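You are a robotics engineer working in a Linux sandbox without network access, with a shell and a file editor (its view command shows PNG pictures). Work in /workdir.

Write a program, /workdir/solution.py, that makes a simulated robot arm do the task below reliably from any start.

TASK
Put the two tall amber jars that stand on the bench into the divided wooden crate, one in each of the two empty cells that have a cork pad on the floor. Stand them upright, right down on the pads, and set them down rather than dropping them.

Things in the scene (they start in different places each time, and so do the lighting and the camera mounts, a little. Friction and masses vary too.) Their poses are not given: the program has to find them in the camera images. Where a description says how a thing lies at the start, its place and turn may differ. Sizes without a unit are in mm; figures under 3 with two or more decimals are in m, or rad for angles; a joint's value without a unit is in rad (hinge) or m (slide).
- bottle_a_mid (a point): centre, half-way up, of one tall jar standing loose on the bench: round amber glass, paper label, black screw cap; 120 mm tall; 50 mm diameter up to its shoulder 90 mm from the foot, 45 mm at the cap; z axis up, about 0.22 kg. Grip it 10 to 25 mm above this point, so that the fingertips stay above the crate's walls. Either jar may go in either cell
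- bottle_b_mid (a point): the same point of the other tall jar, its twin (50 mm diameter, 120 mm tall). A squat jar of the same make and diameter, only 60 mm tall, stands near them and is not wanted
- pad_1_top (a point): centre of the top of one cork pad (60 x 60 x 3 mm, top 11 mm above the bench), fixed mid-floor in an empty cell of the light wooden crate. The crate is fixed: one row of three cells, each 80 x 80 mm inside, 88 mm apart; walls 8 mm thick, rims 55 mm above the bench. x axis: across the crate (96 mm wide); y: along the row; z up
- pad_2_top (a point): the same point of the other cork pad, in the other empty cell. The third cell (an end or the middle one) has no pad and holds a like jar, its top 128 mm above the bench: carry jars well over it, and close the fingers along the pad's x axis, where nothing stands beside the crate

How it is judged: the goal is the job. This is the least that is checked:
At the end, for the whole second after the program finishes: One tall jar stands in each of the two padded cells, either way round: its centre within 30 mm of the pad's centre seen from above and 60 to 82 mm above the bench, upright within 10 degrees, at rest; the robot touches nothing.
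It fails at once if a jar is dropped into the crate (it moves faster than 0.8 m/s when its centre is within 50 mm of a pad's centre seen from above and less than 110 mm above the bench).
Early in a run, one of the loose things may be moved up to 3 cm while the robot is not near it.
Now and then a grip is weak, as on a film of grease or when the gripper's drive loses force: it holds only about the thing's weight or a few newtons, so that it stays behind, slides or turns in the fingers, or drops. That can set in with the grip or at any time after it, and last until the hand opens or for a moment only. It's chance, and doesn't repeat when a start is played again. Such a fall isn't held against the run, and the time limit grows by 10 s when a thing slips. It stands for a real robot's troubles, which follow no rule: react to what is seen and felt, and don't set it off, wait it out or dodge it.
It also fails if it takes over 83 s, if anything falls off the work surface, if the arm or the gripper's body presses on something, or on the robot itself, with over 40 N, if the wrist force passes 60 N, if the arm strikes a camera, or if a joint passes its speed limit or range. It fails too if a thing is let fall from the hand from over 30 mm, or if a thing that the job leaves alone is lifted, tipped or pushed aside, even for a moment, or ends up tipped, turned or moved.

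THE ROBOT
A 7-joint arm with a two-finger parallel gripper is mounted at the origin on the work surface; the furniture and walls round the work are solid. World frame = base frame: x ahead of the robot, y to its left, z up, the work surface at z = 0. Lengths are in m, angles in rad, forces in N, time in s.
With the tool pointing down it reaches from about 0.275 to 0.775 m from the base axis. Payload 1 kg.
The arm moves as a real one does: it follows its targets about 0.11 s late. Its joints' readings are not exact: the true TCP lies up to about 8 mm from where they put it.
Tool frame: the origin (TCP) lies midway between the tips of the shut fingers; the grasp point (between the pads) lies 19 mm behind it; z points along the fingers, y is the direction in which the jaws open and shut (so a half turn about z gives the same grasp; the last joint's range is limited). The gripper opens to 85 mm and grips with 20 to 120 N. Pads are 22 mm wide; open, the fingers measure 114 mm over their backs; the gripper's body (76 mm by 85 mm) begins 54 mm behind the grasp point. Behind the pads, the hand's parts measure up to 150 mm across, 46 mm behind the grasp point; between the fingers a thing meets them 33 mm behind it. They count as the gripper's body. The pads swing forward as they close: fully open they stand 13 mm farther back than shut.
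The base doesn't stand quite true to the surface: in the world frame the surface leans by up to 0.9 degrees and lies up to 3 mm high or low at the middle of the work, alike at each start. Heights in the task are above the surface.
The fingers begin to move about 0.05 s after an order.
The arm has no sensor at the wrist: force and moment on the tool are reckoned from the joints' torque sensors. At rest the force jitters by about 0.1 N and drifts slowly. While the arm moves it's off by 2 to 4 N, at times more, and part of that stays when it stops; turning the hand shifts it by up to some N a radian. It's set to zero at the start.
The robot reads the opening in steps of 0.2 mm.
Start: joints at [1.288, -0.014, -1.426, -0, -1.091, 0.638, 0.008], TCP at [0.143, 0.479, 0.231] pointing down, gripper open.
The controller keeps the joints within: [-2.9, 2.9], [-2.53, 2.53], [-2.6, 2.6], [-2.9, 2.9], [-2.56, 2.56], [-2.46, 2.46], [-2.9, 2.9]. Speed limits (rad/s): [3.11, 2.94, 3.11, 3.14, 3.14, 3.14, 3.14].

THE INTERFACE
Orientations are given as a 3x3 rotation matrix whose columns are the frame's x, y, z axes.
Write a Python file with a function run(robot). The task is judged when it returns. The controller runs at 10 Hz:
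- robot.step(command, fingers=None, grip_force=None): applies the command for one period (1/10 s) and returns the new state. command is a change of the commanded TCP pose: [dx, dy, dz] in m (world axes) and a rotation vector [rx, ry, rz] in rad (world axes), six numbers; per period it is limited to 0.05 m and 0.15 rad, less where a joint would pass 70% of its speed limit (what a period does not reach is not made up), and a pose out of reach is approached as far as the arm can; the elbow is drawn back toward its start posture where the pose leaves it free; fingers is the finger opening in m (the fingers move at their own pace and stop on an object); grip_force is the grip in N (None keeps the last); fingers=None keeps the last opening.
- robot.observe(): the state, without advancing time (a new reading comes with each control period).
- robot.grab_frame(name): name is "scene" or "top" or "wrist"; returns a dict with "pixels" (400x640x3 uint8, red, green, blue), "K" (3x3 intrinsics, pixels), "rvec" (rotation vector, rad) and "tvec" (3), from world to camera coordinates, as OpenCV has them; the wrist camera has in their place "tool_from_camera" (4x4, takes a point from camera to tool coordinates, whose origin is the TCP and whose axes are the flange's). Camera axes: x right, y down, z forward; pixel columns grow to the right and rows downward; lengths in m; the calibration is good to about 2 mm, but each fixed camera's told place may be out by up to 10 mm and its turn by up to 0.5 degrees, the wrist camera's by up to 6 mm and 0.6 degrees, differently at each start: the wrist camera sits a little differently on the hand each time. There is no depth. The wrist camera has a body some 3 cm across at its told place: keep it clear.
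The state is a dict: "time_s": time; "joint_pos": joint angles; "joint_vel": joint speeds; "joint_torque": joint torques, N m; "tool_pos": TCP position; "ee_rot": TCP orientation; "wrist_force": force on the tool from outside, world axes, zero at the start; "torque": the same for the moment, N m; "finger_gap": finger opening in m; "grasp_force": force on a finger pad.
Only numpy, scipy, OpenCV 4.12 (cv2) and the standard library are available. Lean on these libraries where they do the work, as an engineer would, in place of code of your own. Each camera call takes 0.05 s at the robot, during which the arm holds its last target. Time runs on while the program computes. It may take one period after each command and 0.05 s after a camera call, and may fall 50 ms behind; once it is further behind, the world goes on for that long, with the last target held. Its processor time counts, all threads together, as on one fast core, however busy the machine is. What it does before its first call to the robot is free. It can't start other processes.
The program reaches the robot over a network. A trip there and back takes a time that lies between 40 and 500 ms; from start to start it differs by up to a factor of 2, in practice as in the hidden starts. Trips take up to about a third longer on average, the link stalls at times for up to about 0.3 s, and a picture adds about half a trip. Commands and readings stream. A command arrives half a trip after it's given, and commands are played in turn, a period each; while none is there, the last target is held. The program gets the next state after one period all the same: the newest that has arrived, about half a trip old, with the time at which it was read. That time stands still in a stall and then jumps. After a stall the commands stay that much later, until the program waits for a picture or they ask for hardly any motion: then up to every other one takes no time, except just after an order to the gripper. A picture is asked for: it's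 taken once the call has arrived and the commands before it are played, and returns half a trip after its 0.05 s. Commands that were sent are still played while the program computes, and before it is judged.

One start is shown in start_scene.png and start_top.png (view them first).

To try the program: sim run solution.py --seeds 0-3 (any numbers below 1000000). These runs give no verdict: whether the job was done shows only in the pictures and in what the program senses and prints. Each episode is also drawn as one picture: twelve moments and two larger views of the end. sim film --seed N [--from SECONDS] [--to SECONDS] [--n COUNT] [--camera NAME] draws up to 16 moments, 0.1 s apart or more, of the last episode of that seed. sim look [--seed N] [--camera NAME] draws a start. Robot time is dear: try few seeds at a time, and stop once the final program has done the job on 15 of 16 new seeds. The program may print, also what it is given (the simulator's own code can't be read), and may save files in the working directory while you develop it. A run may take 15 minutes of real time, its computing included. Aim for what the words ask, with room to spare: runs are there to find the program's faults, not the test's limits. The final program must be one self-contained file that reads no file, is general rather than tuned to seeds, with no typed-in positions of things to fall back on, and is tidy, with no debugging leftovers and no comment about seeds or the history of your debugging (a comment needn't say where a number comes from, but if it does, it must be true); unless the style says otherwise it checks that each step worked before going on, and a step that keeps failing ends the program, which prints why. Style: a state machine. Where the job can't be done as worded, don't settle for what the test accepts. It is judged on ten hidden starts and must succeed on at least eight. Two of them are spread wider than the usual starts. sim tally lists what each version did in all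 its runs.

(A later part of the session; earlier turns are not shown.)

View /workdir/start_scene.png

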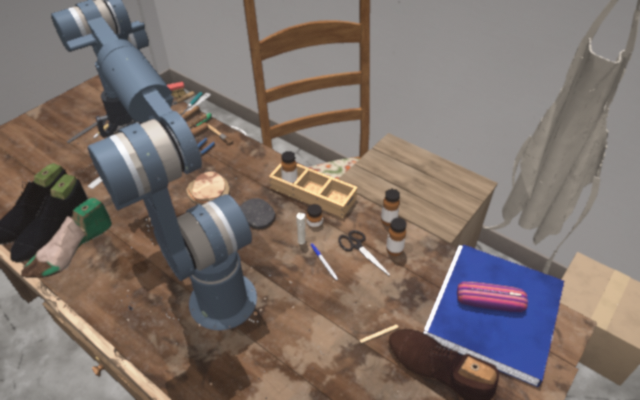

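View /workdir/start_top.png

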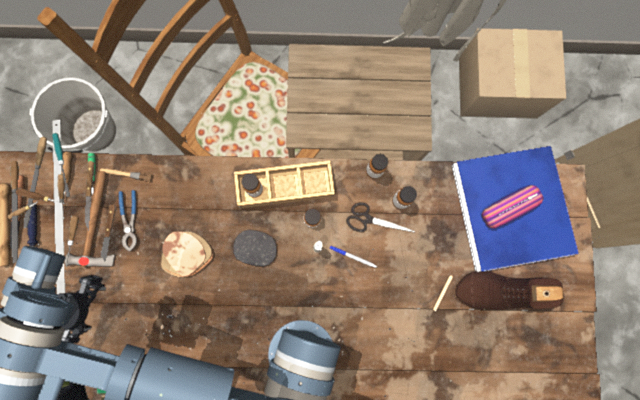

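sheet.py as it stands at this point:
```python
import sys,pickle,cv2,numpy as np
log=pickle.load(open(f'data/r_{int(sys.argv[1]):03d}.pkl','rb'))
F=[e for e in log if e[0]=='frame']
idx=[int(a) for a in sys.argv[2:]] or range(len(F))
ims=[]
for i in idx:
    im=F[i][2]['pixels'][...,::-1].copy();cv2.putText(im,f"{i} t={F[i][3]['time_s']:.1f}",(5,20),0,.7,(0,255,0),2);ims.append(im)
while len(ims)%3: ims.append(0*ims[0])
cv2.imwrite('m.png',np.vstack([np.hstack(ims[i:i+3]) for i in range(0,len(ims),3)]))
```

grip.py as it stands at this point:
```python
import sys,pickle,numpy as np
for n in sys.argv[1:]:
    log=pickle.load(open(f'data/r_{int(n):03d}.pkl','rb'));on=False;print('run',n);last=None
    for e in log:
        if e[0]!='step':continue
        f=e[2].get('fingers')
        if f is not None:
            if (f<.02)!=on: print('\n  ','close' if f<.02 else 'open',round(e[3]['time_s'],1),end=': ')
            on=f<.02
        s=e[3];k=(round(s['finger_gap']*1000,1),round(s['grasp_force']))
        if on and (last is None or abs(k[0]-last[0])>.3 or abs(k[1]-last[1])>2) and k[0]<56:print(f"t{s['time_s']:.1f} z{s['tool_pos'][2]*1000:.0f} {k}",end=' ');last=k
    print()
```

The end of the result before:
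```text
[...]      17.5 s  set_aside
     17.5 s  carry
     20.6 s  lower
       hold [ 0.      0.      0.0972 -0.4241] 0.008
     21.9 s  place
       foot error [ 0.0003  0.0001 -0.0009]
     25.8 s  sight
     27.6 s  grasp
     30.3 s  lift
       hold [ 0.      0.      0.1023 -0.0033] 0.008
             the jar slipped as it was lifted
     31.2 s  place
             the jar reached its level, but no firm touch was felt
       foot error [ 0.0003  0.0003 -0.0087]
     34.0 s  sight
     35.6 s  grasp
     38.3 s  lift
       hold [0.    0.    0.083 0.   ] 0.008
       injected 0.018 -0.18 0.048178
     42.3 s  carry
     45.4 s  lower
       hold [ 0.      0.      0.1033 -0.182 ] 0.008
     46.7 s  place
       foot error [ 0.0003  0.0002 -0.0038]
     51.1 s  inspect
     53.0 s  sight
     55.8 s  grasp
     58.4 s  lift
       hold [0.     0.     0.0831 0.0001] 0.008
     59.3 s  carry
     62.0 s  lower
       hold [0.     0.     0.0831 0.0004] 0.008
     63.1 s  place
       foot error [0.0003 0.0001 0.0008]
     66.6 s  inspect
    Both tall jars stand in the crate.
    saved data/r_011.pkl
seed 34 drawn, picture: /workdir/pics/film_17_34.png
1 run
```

```bash
cd /workdir; python3 sheet.py 11 3 4 6 7 8 9 10 11 14 15 19 20; python3 grip.py 11
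```

View /workdir/m.png

```text
run 11

   close 7.9: t8.2 z63 (49.3, 20) 
   open 10.2: 
   close 11.5: t11.7 z77 (48.8, 20) 
   open 24.8: 
   close 29.7: t30.0 z62 (49.3, 21) t30.4 z62 (49.1, 14) t30.5 z62 (49.1, 11) t30.8 z75 (49.1, 6) t30.9 z80 (48.8, 10) t32.2 z79 (48.6, 13) t32.5 z77 (48.8, 10) t32.6 z75 (49.1, 11) 
   open 33.0: 
   close 37.7: t38.0 z63 (48.8, 21) 
   open 39.9: 
   close 41.0: t41.2 z81 (48.4, 20) 
   open 50.1: 
   close 57.8: t58.1 z64 (49.1, 22) t58.2 z64 (48.8, 22) 
   open 65.7:
```

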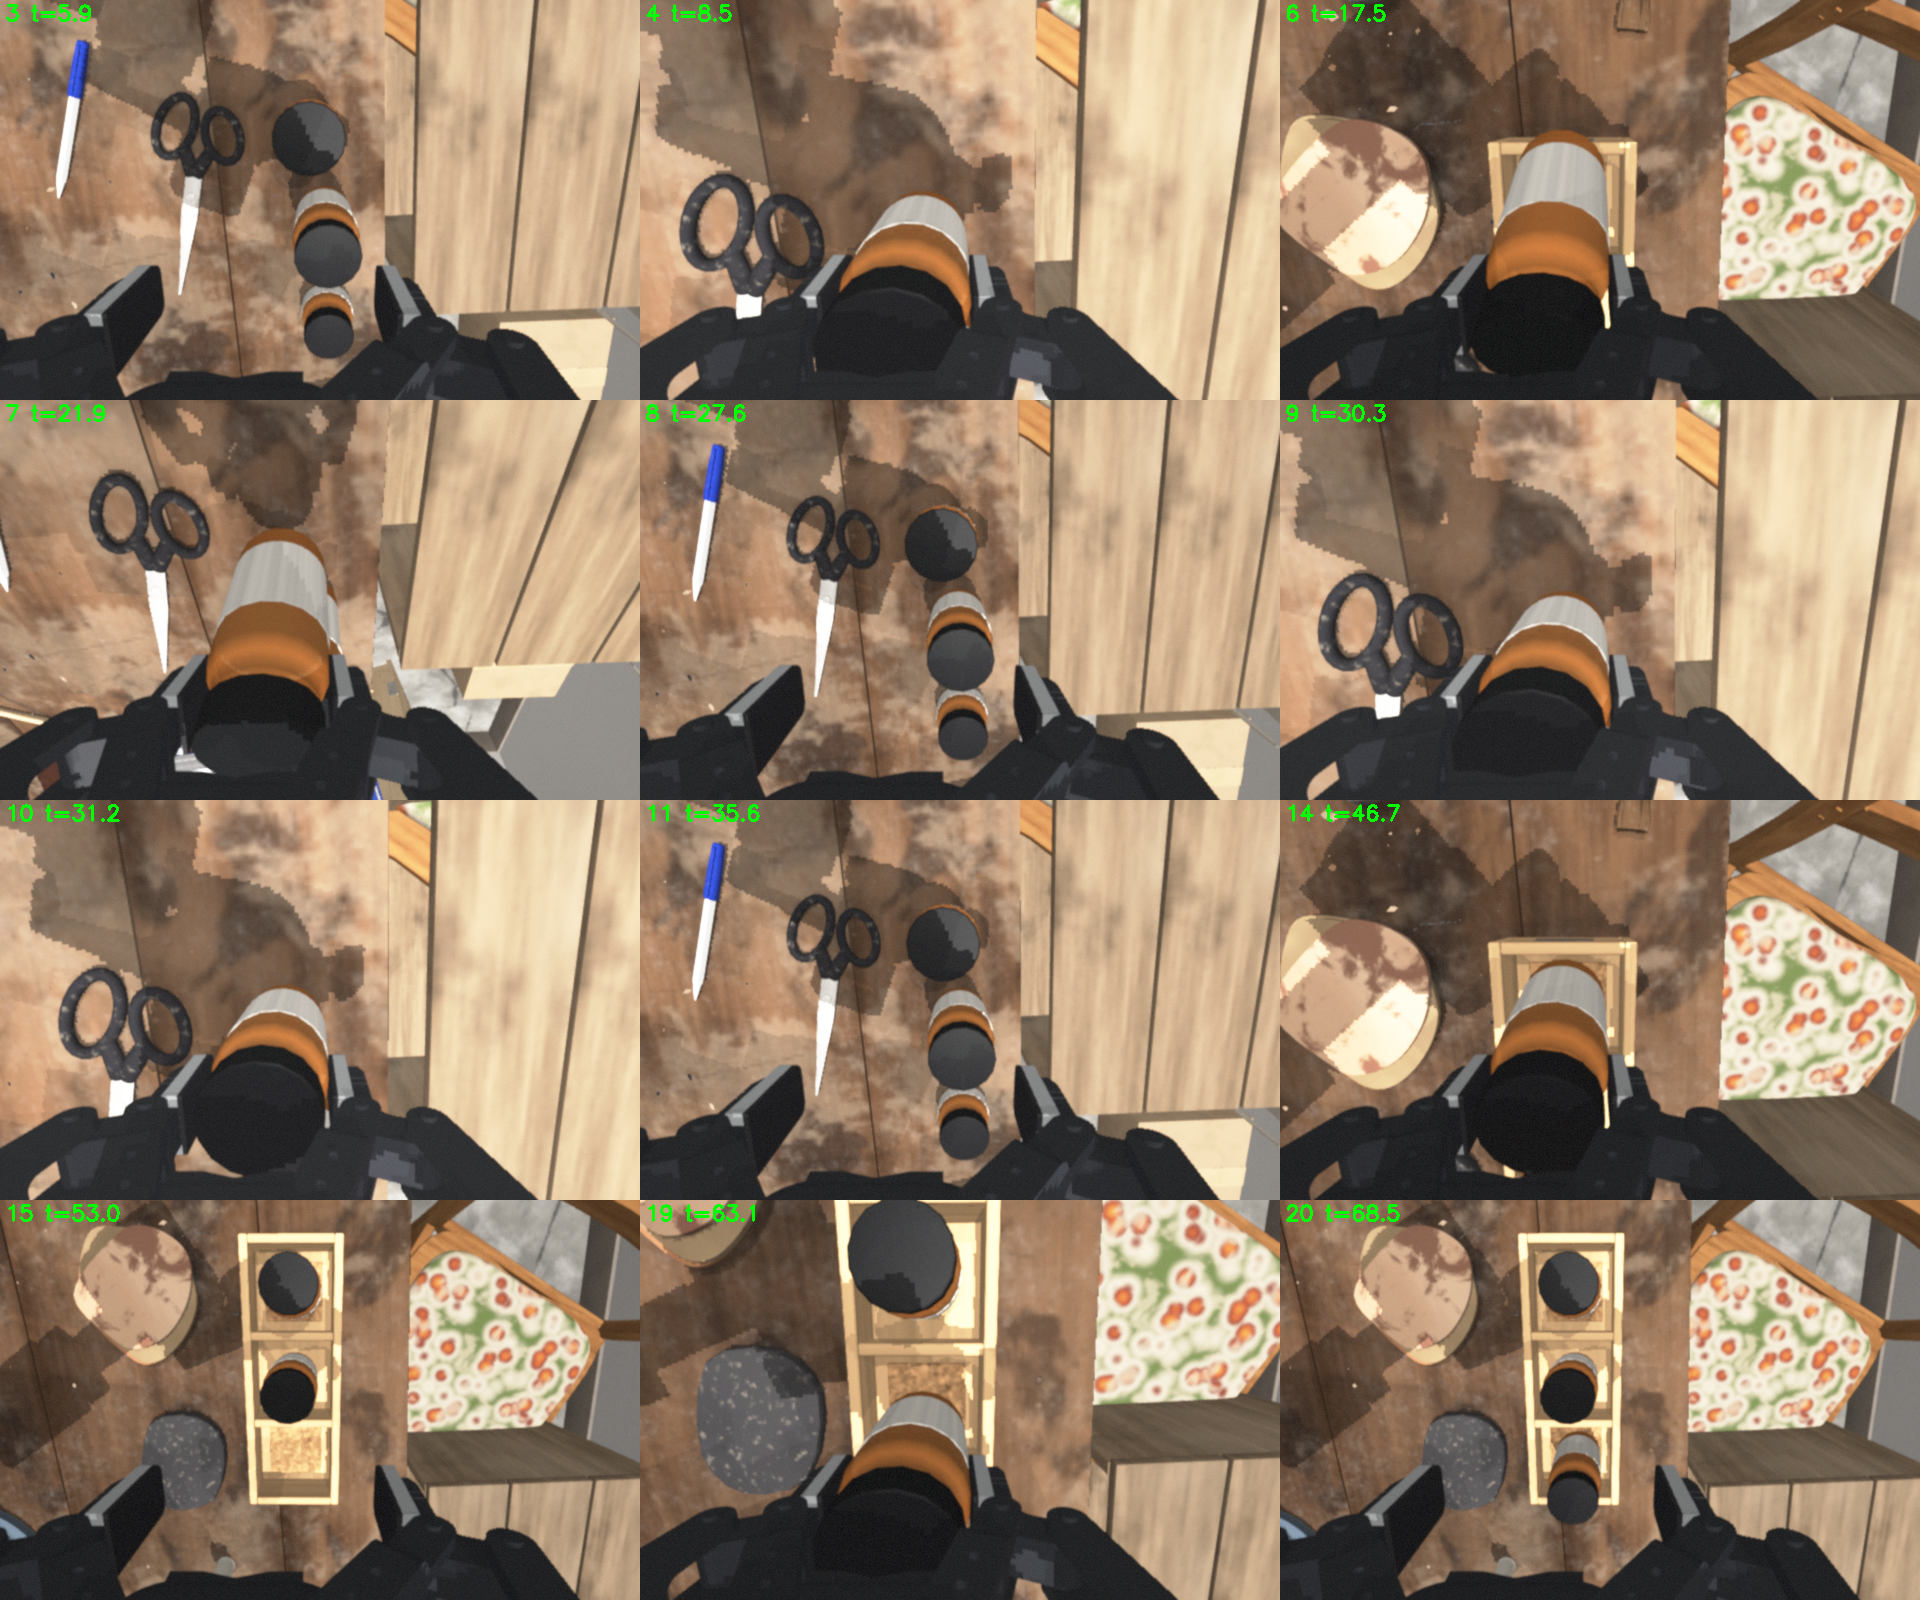

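```bash
cd /workdir; sed -n '/^class Arm/,$p' solution.py; awk 'length>110' solution.py
```

```text
class Arm:
    """Streams smooth motions, and keeps the commanded pose (x, y, z, yaw, tilt)."""

    def __init__(self, robot):
        self.robot = robot
        self.state = robot.observe()
        self.adopt_reading()
        self.camera_pos = None  # in the tool frame, once calibrated

    def adopt_reading(self):
        self.rot = rot = self.state["ee_rot"]
        bearing = np.arctan2(self.state["tool_pos"][1], self.state["tool_pos"][0])
        twist = (np.arctan2(rot[0, 1], -rot[1, 1]) - bearing + np.pi) % (2 * np.pi) - np.pi
        self.pose = np.r_[self.state["tool_pos"], bearing + twist, np.arctan2(rot[2, 0], -rot[2, 2])]

    @property
    def gap(self):
        return self.state["finger_gap"]

    def step(self, pose=None, **hand):
        command = np.zeros(6)
        if pose is not None:
            rot = hand_rot(*pose[3:])
            command = np.r_[pose[:3] - self.pose[:3], Rotation.from_matrix(rot @ self.rot.T).as_rotvec()]
            self.pose, self.rot = pose, rot
        self.state = self.robot.step(command, **hand)

    def move(self, goal, speed=0.35, until=None, guarded=False):
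        """Go straight to goal; False if until() came true and stopped the arm on the way."""
        start, force = self.pose, self.state["wrist_force"]
        length, turn = np.linalg.norm((goal - start)[:3]), np.linalg.norm((goal - start)[3:])
        seconds = max(1.5 * length / speed, np.sqrt(6 * length), 1.4 * turn, np.sqrt(turn), 0.1)
        for u in np.linspace(0, 1, int(np.ceil(10 * seconds)) + 1)[1:]:
            before = self.pose
            self.step(start + u * u * (3 - 2 * u) * (goal - start))
            if guarded and np.linalg.norm(self.state["wrist_force"] - force) > 15:
                self.yield_to_contact()
                raise Blocked
            if until and until():
                if u < 0.8:
                    self.step(self.pose + (self.pose - before) / 2)
                return False
        return True

    def yield_to_contact(self):
        """Bring the commanded position back to where the arm was stopped."""
        self.step(np.r_[self.state["tool_pos"], self.pose[3:]])

    def settle(self):
        """Wait until the readings show the arm at rest at the commanded pose."""
        goal = self.pose
        for _ in range(2):
            for _ in range(15):
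                self.step()
                turn = Rotation.from_matrix(self.state["ee_rot"] @ self.rot.T).magnitude()
                if (np.linalg.norm(self.state["tool_pos"] - goal[:3]) < 0.003 and turn < 0.015
                        and np.abs(self.state["joint_vel"]).max() < 0.02):
                    return
            self.adopt_reading()
            self.move(goal, speed=0.1, guarded=True)
        raise Blocked

    def fingers(self, opening):
        """Order an opening and wait until the fingers have got there or stand on something."""
        self.step(fingers=opening, grip_force=GRIP_FORCE)
        for _ in range(20):
            before = self.gap
            self.step()
            if abs(self.gap - opening) < 0.004:
                return
            if opening < self.gap and self.state["grasp_force"] > GRIP_FORCE / 2 and before - self.gap < 0.001:
                return

    def touch_down(self, travel):
        """Creep down until something bears on the hand; False if nothing does within travel."""
        lowest, force = self.pose[2] - travel, self.state["wrist_force"][2]
        for _ in range(int(travel / 0.0003) + 20):
            if self.state["wrist_force"][2] - force > 5:
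                self.yield_to_contact()
                return True
            if self.state["tool_pos"][2] < lowest + 0.0015:
                break
            # Readings come late: bounding the command's lead on them bounds the force.
            z = max(self.pose[2] - 0.0007, self.state["tool_pos"][2] - 0.0045, lowest)
            self.step(at_height(self.pose, min(z, self.pose[2])))
        return False

    def top_view(self):
        frame = self.robot.grab_frame("top")
        rot = cv2.Rodrigues(np.asarray(frame["rvec"], float))[0].T
        return View(frame["pixels"], frame["K"], rot, -rot @ frame["tvec"])

    def hand_view(self):
        """A wrist picture in the tool frame."""
        frame = self.robot.grab_frame("wrist")
        self.state = self.robot.observe()
        mount = frame["tool_from_camera"]
        return View(frame["pixels"], frame["K"], mount[:3, :3],
                    mount[:3, 3] if self.camera_pos is None else self.camera_pos)

    def wrist_view(self):
        """A wrist picture in the world frame, taken at rest."""
        self.settle()
        view = self.hand_view()
        view.pos = self.state["tool_pos"] + self.state["ee_rot"] @ view.pos
        view.rot = self.state["ee_rot"] @ view.rot
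        return view

    def calibrate(self):
        """Find the wrist camera's true place from the open pads; False if they aren't seen."""
        self.settle()
        view = self.hand_view()
        shift, quality = fit_pads(view, self.gap)
        if quality > 0.7 and np.abs(shift).max() < 0.012:
            self.camera_pos = view.pos - shift
        return self.camera_pos is not None


# ---------------------------------------------------------------- the job

@dataclass(eq=False)
class Jar:
    """A standing jar, or what the top camera took for one."""
    top: np.ndarray
    sure: bool = True

    @property
    def tall(self):
        return self.top[2] > (JAR_H + SQUAT_H) / 2


class Job:
    """Each state is a method that returns the next state, or None when the job is done."""

    MAX_TROUBLES = 3  # of one kind

    def __init__(self, robot):
        self.arm = Arm(robot)
        self.parked = self.arm.pose
        self.crate = None          # x, y, rim height, yaw
        self.empty = None          # indices of the cells still to fill
        self.jars, self.posts = [], []
        self.dismissed = []        # places where a close look showed no jar
        self.fallen = None         # x, y, z, heading, lean of a jar that isn't standing
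        self.stands = []           # places on the bench where a tall jar has stood
        self.grip_pose = None
        self.target = None         # where the held jar's foot is to go
        self.target_yaw = 0.0
        self.cell = None           # the target's cell, or None for the bench
        self.hold = None           # best knowledge of the jar in the fingers
        self.planned_hold = None
        self.first_seen_hold = None
        self.doubt = 0.0           # how much lower than known the held jar may hang
        self.bad_looks = 0         # at the crate, in a row
        self.troubles = Counter()

    def run(self):
        state = self.survey
        while state:
            print(f"{self.arm.state['time_s']:5.1f} s  {state.__name__}")
            try:
                state = state()
            except Blocked:
                self.trouble("the arm was blocked or could not reach its pose")
                state = self.back_off

    def trouble(self, what):
        print(f"         {what}")
        self.troubles[what] += 1
        if self.troubles[what] > self.MAX_TROUBLES:
            raise Failure(f"{what} ({self.troubles[what]} times)")

    # What is known of the scene.

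    def pad(self, cell):
        return self.crate[:3] + about_z(self.crate[3]) @ [0, cell * PITCH, PAD_Z - RIM_Z]

    def in_crate(self, point):
        across, along, _ = np.abs((point - self.crate[:3]) @ about_z(self.crate[3]))
        return across < CELL / 2 + WALL and along < PITCH + CELL / 2 + WALL

    def crate_yaw(self):
        """The hand's yaw at which the fingers close across the crate."""
        yaws = usable_yaws(self.crate[3] + np.array([np.pi, -np.pi]) / 2, self.crate)
        return min(yaws, key=lambda yaw: abs(yaw - self.parked[3]))

    def obstacles(self, but=None):
        rows = [[*jar.top, JAR_R] for jar in self.jars if jar is not but]
        rows += [[*post, 0.03] for post in self.posts]
        rows += [[*point, 0.003] for point in crate_outline(self.crate, 0.012)[0]]
        rows += [[*self.pad(cell) + JAR_H * UP, JAR_R] for cell in CELLS if cell not in self.empty]
        return np.array(rows)

    def note_caps(self, caps):
        """Correct the list of loose jars by measured caps; returns the jars measured."""
        measured = []
        for cap in caps:
            if not self.in_crate(cap):
                near = [jar for jar in self.jars if jar not in measured and apart(jar.top, cap) < 0.055]
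                if near:
                    self.jars.remove(min(near, key=lambda jar: apart(jar.top, cap)))
                measured.append(Jar(cap))
                self.jars.append(measured[-1])
        return measured

    def standing_grip(self, jar):
        yaws = usable_yaws(self.crate_yaw() + np.radians(np.arange(0, 360, 15)), jar.top)
        poses = [pose_at(jar.top + (GRIP_AT - JAR_H) * UP, GRASP_POINT, yaw) for yaw in yaws]
        return roomiest(poses, self.obstacles(but=jar), lambda pose: abs(pose[3] - self.crate_yaw()))

    # The hand and what it holds.

    def travel(self, goal):
        """Move the empty hand, above everything on the bench."""
        if self.arm.pose[2] < SIGHT_Z - 0.005:
            self.arm.move(at_height(self.arm.pose, SIGHT_Z))
        self.arm.move(goal)

    def let_go(self):
        self.arm.fingers(OPEN)
        self.hold = None
        if self.arm.pose[2] < SIGHT_Z:
            self.arm.move(backed(self.arm.pose, 0.075))

    def holding(self):
        return self.arm.gap > 1.2 * JAR_R

    def firm(self):
        """The pads are on the jar's full width and press on it."""
        return abs(self.arm.gap - 2 * JAR_R) < 0.003 and self.arm.state["grasp_force"] > 0.4 * GRIP_FORCE

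    def slip_watch(self):
        """A test of whether the fingers have moved since this call."""
        gap = self.arm.gap
        return lambda: abs(self.arm.gap - gap) > 0.003

    def check_hold(self):
        """Look at the held jar, and allow for its having slid or turned since it was gripped."""
        planned, first = self.planned_hold, self.first_seen_hold
        self.arm.settle()
        seen = first and fit_hold(self.arm.hand_view(), first, 1e-5)
        if seen:
            self.hold = planned._replace(height=planned.height + seen.height - first.height,
                                         tilt=planned.tilt + seen.tilt - first.tilt)
            self.doubt = HOLD_DOUBT
        else:
            self.doubt = 2 * HOLD_DOUBT if planned.tilt and self.firm() else MAX_SLIDE

    def jar_pose(self, foot, yaw):
        """The hand's pose that has the held jar upright with its foot there."""
        return pose_at(foot, self.hold.foot, yaw, self.hold.tilt)

    def over_target(self, height):
        """The pose with the jar at least height above the target, or no higher than now."""
        pose = self.jar_pose(self.target + (height + self.doubt) * UP, self.target_yaw)
        return at_height(pose, min(pose[2], self.arm.pose[2]))

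    def aim_at_bench(self, stand, yaw):
        self.target, self.target_yaw, self.cell = stand, yaw, None

    # The states.

    def survey(self):
        """Find the crate and the loose jars in the top picture, with the arm out of the way."""
        again = self.crate is not None
        if again:
            self.travel(np.r_[self.crate[:2], TRAVEL_Z, self.crate_yaw(), 0])
            self.arm.move(self.parked)
            self.arm.settle()
        view = self.arm.top_view()
        if self.empty is None:
            self.crate = spot_crate(view, AHEAD, np.radians(np.arange(-90, 90, 4)), 0.004)
            if not in_reach(self.crate):
                raise Failure("no crate is seen within reach")
        self.jars = [jar for jar in self.jars if not jar.tall]
        ruled_out = self.dismissed + [jar.top for jar in self.jars]
        self.jars += [Jar(top, score > 0.95) for top, score in spot_caps(view, JAR_H, AHEAD, 0.82)
                      if in_reach(top) and not self.in_crate(top)
                      and all(apart(top, place) > 0.04 for place in ruled_out)]
        labels = [view.on_level(np.r_[jar.top[:2], LABEL_MID], JAR_H) for jar in self.jars]
        self.posts = [post for post in spot_posts(view, AHEAD) if not self.in_crate(post)
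                      and all(apart(post, label) > 1.8 * JAR_R for label in labels)]
        if again:
            fallen, score = spot_fallen(view, AHEAD)
            self.fallen = fallen if score > 0.75 else None
        return self.inspect

    def inspect(self):
        """Measure the crate from above, and see which cells have a jar standing in them."""
        arm = self.arm
        # Each new try is made from another side, for other shadows and glare.
        shift = min(self.bad_looks, 1) * 0.025 * direction(2.0 * self.bad_looks, np.pi / 2)
        self.travel(np.r_[self.crate[:2] + shift[:2], TRAVEL_Z, self.crate_yaw(), 0])
        if arm.camera_pos is None and not arm.calibrate():
            return self.look_again("the finger pads are not seen to calibrate the wrist camera on")
        view, first = arm.wrist_view(), self.empty is None
        guess = self.crate
        if first:
            guess = spot_crate(view, around(guess, 0.18), guess[3] + np.radians([-4, -2, 0, 2, 4]), 0.002)
        crate, quality = fit_edges(view, view.grey, crate_outline, guess, (6, 4, 2.5), 1.5)
        if quality > 0.55 and abs(crate[2] - RIM_Z) < 0.02:
            self.crate = crate
        elif first:
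            return self.look_again("the crate is not where the top camera showed it")
        caps = measure_caps(view, around(self.crate, 0.16))
        empty = [cell for cell in CELLS
                 if not any(apart(cap, self.pad(cell)) < 0.022
                            and abs(cap[2] - self.pad(cell)[2] - JAR_H) < 0.02 for cap in caps)]
        if not (len(empty) == 2 if first else set(empty) <= set(self.empty)):
            return self.look_again("a jar that should stand in the crate is not seen upright there")
        self.empty, self.bad_looks = empty, 0
        if not empty:
            return None
        return self.sight if self.fallen is None else self.sight_fallen

    def look_again(self, why):
        self.trouble(why)
        self.bad_looks += 1
        return self.inspect

    def sight(self):
        """Put the camera over the next jar that may be tall, and measure it."""
        tall = [jar for jar in self.jars if jar.tall]
        if not tall:
            self.trouble("no tall jar is found on the bench")
            return self.survey
        wanted = min(tall, key=lambda jar: (not jar.sure, apart(jar.top, self.crate)))
        over = pose_at(wanted.top, 0.7 * self.arm.camera_pos, self.standing_grip(wanted)[3])
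        self.travel(at_height(over, SIGHT_Z))
        measured = self.note_caps(measure_caps(self.arm.wrist_view(), around(wanted.top, 0.17)))
        if wanted in self.jars:
            self.jars.remove(wanted)
            if not wanted.sure:
                self.dismissed.append(wanted.top)
        jar = next((jar for jar in measured if jar.tall and apart(jar.top, wanted.top) < 0.055), None)
        if jar is None:
            return self.sight
        self.grip_pose, self.planned_hold = self.standing_grip(jar), Hold(0.0, 0.0, GRIP_AT, 0.0)
        self.jars.remove(jar)
        if clearance(self.grip_pose, self.obstacles()) < -0.005:
            raise Failure("there is no room for the fingers round the jar")
        self.stands.append(jar.top - JAR_H * UP)
        return self.grasp

    def sight_fallen(self):
        """Measure a fallen jar, and plan to take it aslant from the cap's side."""
        rough, self.fallen = self.fallen, None
        if self.in_crate(rough[:3]) or not in_reach(rough):
            raise Failure("a jar has fallen onto the crate or out of reach")
        self.travel(at_height(pose_at(rough[:3], 0.4 * self.arm.camera_pos, self.crate_yaw()), SIGHT_Z))
        view = self.arm.wrist_view()
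        guess, score = spot_fallen(view, around(rough, 0.11))
        fallen, quality = fit_fallen(view, guess) if score > 0.6 else (None, 0.0)
        if quality < 0.5:
            self.trouble("the fallen jar is not where it was last seen")
            return self.survey
        heading, lean = fallen[3:]
        centre = view.on_level(fallen[:3], max(fallen[2], self.stands[-1][2] + JAR_R))
        # A little above the axis, to keep the fingertips off the bench.
        point = centre + (FALLEN_GRIP_AT - JAR_H / 2) * direction(heading, lean) + 0.004 * UP
        poses = [pose_at(point, GRASP_POINT, yaw, side * FALLEN_TILT)
                 for side, turn in ((1, np.pi), (-1, 0)) for yaw in usable_yaws([heading + turn], point)]
        self.posts = [post for post in self.posts if apart(post, fallen) > JAR_H / 2]
        self.jars = [jar for jar in self.jars if jar.sure and apart(jar.top, fallen) > 2 * JAR_R]
        bearing = np.arctan2(point[1], point[0])
        self.grip_pose = roomiest(poses, self.obstacles(), lambda pose: abs(pose[3] - bearing))
        if clearance(self.grip_pose, self.obstacles()) < 0:
            raise Failure("a jar has fallen where the hand can't get at it")
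        self.planned_hold = Hold(0.0, 0.0, FALLEN_GRIP_AT, np.sign(self.grip_pose[4]) * (FALLEN_TILT - lean))
        self.fallen = fallen
        return self.grasp

    def grasp(self):
        """Go down round the jar and grip it."""
        arm, near = self.arm, backed(self.grip_pose, 0.08)
        if self.fallen is not None:
            arm.move(at_height(near, SIGHT_Z))
        arm.move(near)
        arm.move(self.grip_pose, speed=0.13, guarded=True)
        arm.settle()
        arm.fingers(0.0)
        self.hold = self.planned_hold
        self.first_seen_hold = None if self.hold.tilt else fit_hold(arm.hand_view(), self.hold, 0.001)
        if not self.firm():
            self.trouble("the fingers did not get a firm grip")
            return self.lost
        return self.lift

    def lift(self):
        """Lift the jar a little, and see that it has come along."""
        arm = self.arm
        arm.move(at_height(arm.pose, arm.pose[2] + 0.018))
        self.check_hold()
        moved = Hold(*np.abs(np.subtract(self.hold, self.planned_hold)))
        if not self.firm() or moved.height > 0.005 or moved.tilt > 0.1:
            self.trouble("the jar slipped as it was lifted")
            if self.fallen is None:
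                self.aim_at_bench(self.stands[-1], arm.pose[3])
                return self.place
            arm.touch_down(0.018)
            return self.lost
        if self.fallen is not None:
            self.fallen = None
            return self.set_aside
        # The farther cell first, so that the next jar need not pass over this one.
        self.cell = max(self.empty, key=lambda cell: apart(self.pad(cell), arm.pose))
        self.target, self.target_yaw = self.pad(self.cell), self.crate_yaw()
        return self.carry

    def set_aside(self):
        """Choose where to stand a jar that is held aslant: a free place where one stood before."""
        free = [stand for stand in self.stands
                if all(apart(stand, jar.top) > 2.4 * JAR_R for jar in self.jars)]
        poses = [(self.jar_pose(stand, np.arctan2(stand[1], stand[0]) + twist), stand)
                 for stand in free for twist in np.radians(np.arange(-120, 121, 15))]
        # The wrist must not lean in toward the base, where the arm has no room to fold.
        stands = {tuple(pose): stand for pose, stand in poses if in_reach(backed(pose, 0.3))}
        goal = stands and roomiest(stands, self.obstacles(), lambda pose: abs(pose[3] - self.arm.pose[3]))
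        if not goal or clearance(goal, self.obstacles()) < 0:
            raise Failure("there is no free place to stand the jar")
        self.aim_at_bench(stands[goal], goal[3])
        return self.carry

    def carry(self):
        """Raise the jar above everything on the bench, and take it over its target."""
        arm, slipped = self.arm, self.slip_watch()
        level = CARRY_Z + self.doubt - HOLD_DOUBT
        rise = level - (arm.pose[:3] + arm.rot @ self.hold.foot)[2]
        if rise > 0.005 and not arm.move(at_height(arm.pose, arm.pose[2] + rise), until=slipped):
            self.trouble("the jar slid as it was raised")
            self.check_hold()
            if not self.planned_hold.tilt and apart(arm.pose, self.stands[-1]) < JAR_R:
                self.aim_at_bench(self.stands[-1], arm.pose[3])
                return self.lower if self.holding() else self.lost
        elif arm.move(self.jar_pose(np.r_[self.target[:2], level], self.target_yaw), until=slipped):
            return self.lower
        else:
            self.trouble("the jar slid as it was carried")
            self.check_hold()
        return self.carry if self.holding() else self.lost

    def lower(self):
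        """Come down to a little above rim height, and look at how the jar hangs."""
        self.arm.move(self.over_target(RIM_Z), speed=0.2, until=self.slip_watch(), guarded=True)
        self.check_hold()
        if self.holding() and self.cell is not None and abs(self.hold.tilt) > 0.25:
            self.trouble("the jar turned in the fingers")
            return self.set_aside
        return self.place

    def place(self):
        """Set the jar down on its target by feel, let go and draw back."""
        arm, slipped = self.arm, self.slip_watch()
        if not self.holding():
            self.trouble("the jar left the fingers before it was down")
            return self.lost
        goal = self.over_target(0.0)
        arm.move(at_height(goal, arm.pose[2]), speed=0.1, guarded=True)
        arm.move(goal, speed=0.12, until=slipped, guarded=True)
        arm.settle()
        if slipped():
            self.trouble("the jar slid as it was lowered")
            self.check_hold()
            return self.place
        if not arm.touch_down(arm.pose[2] - self.jar_pose(self.target, self.target_yaw)[2] + 0.010):
            self.trouble("the jar reached its level, but no firm touch was felt")
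        self.let_go()
        if self.cell is not None:
            self.empty.remove(self.cell)
            return self.inspect
        self.jars.append(Jar(self.target + JAR_H * UP))
        return self.sight

    def lost(self):
        """Open the hand, which bears nothing, and look for the jar again."""
        stayed = not self.planned_hold.tilt and apart(self.arm.pose, self.stands[-1]) < JAR_R
        self.let_go()
        if stayed:
            self.jars.append(Jar(self.stands[-1] + JAR_H * UP))
            return self.sight
        return self.survey if self.fallen is None else self.sight_fallen

    def back_off(self):
        """Get clear of whatever stopped the arm."""
        self.arm.move(backed(self.arm.pose, 0.06), speed=0.15)
        if self.hold is None:
            return self.survey
        self.check_hold()
        return self.set_aside if self.holding() else self.lost


def run(robot):
    try:
        Job(robot).run()
    except Failure as reason:
        print(f"Stopped: {reason}.")
    else:
        print("Both tall jars stand in the crate.")
            if opening < self.gap and self.state["grasp_force"] > GRIP_FORCE / 2 and before - self.gap < 0.001:
```

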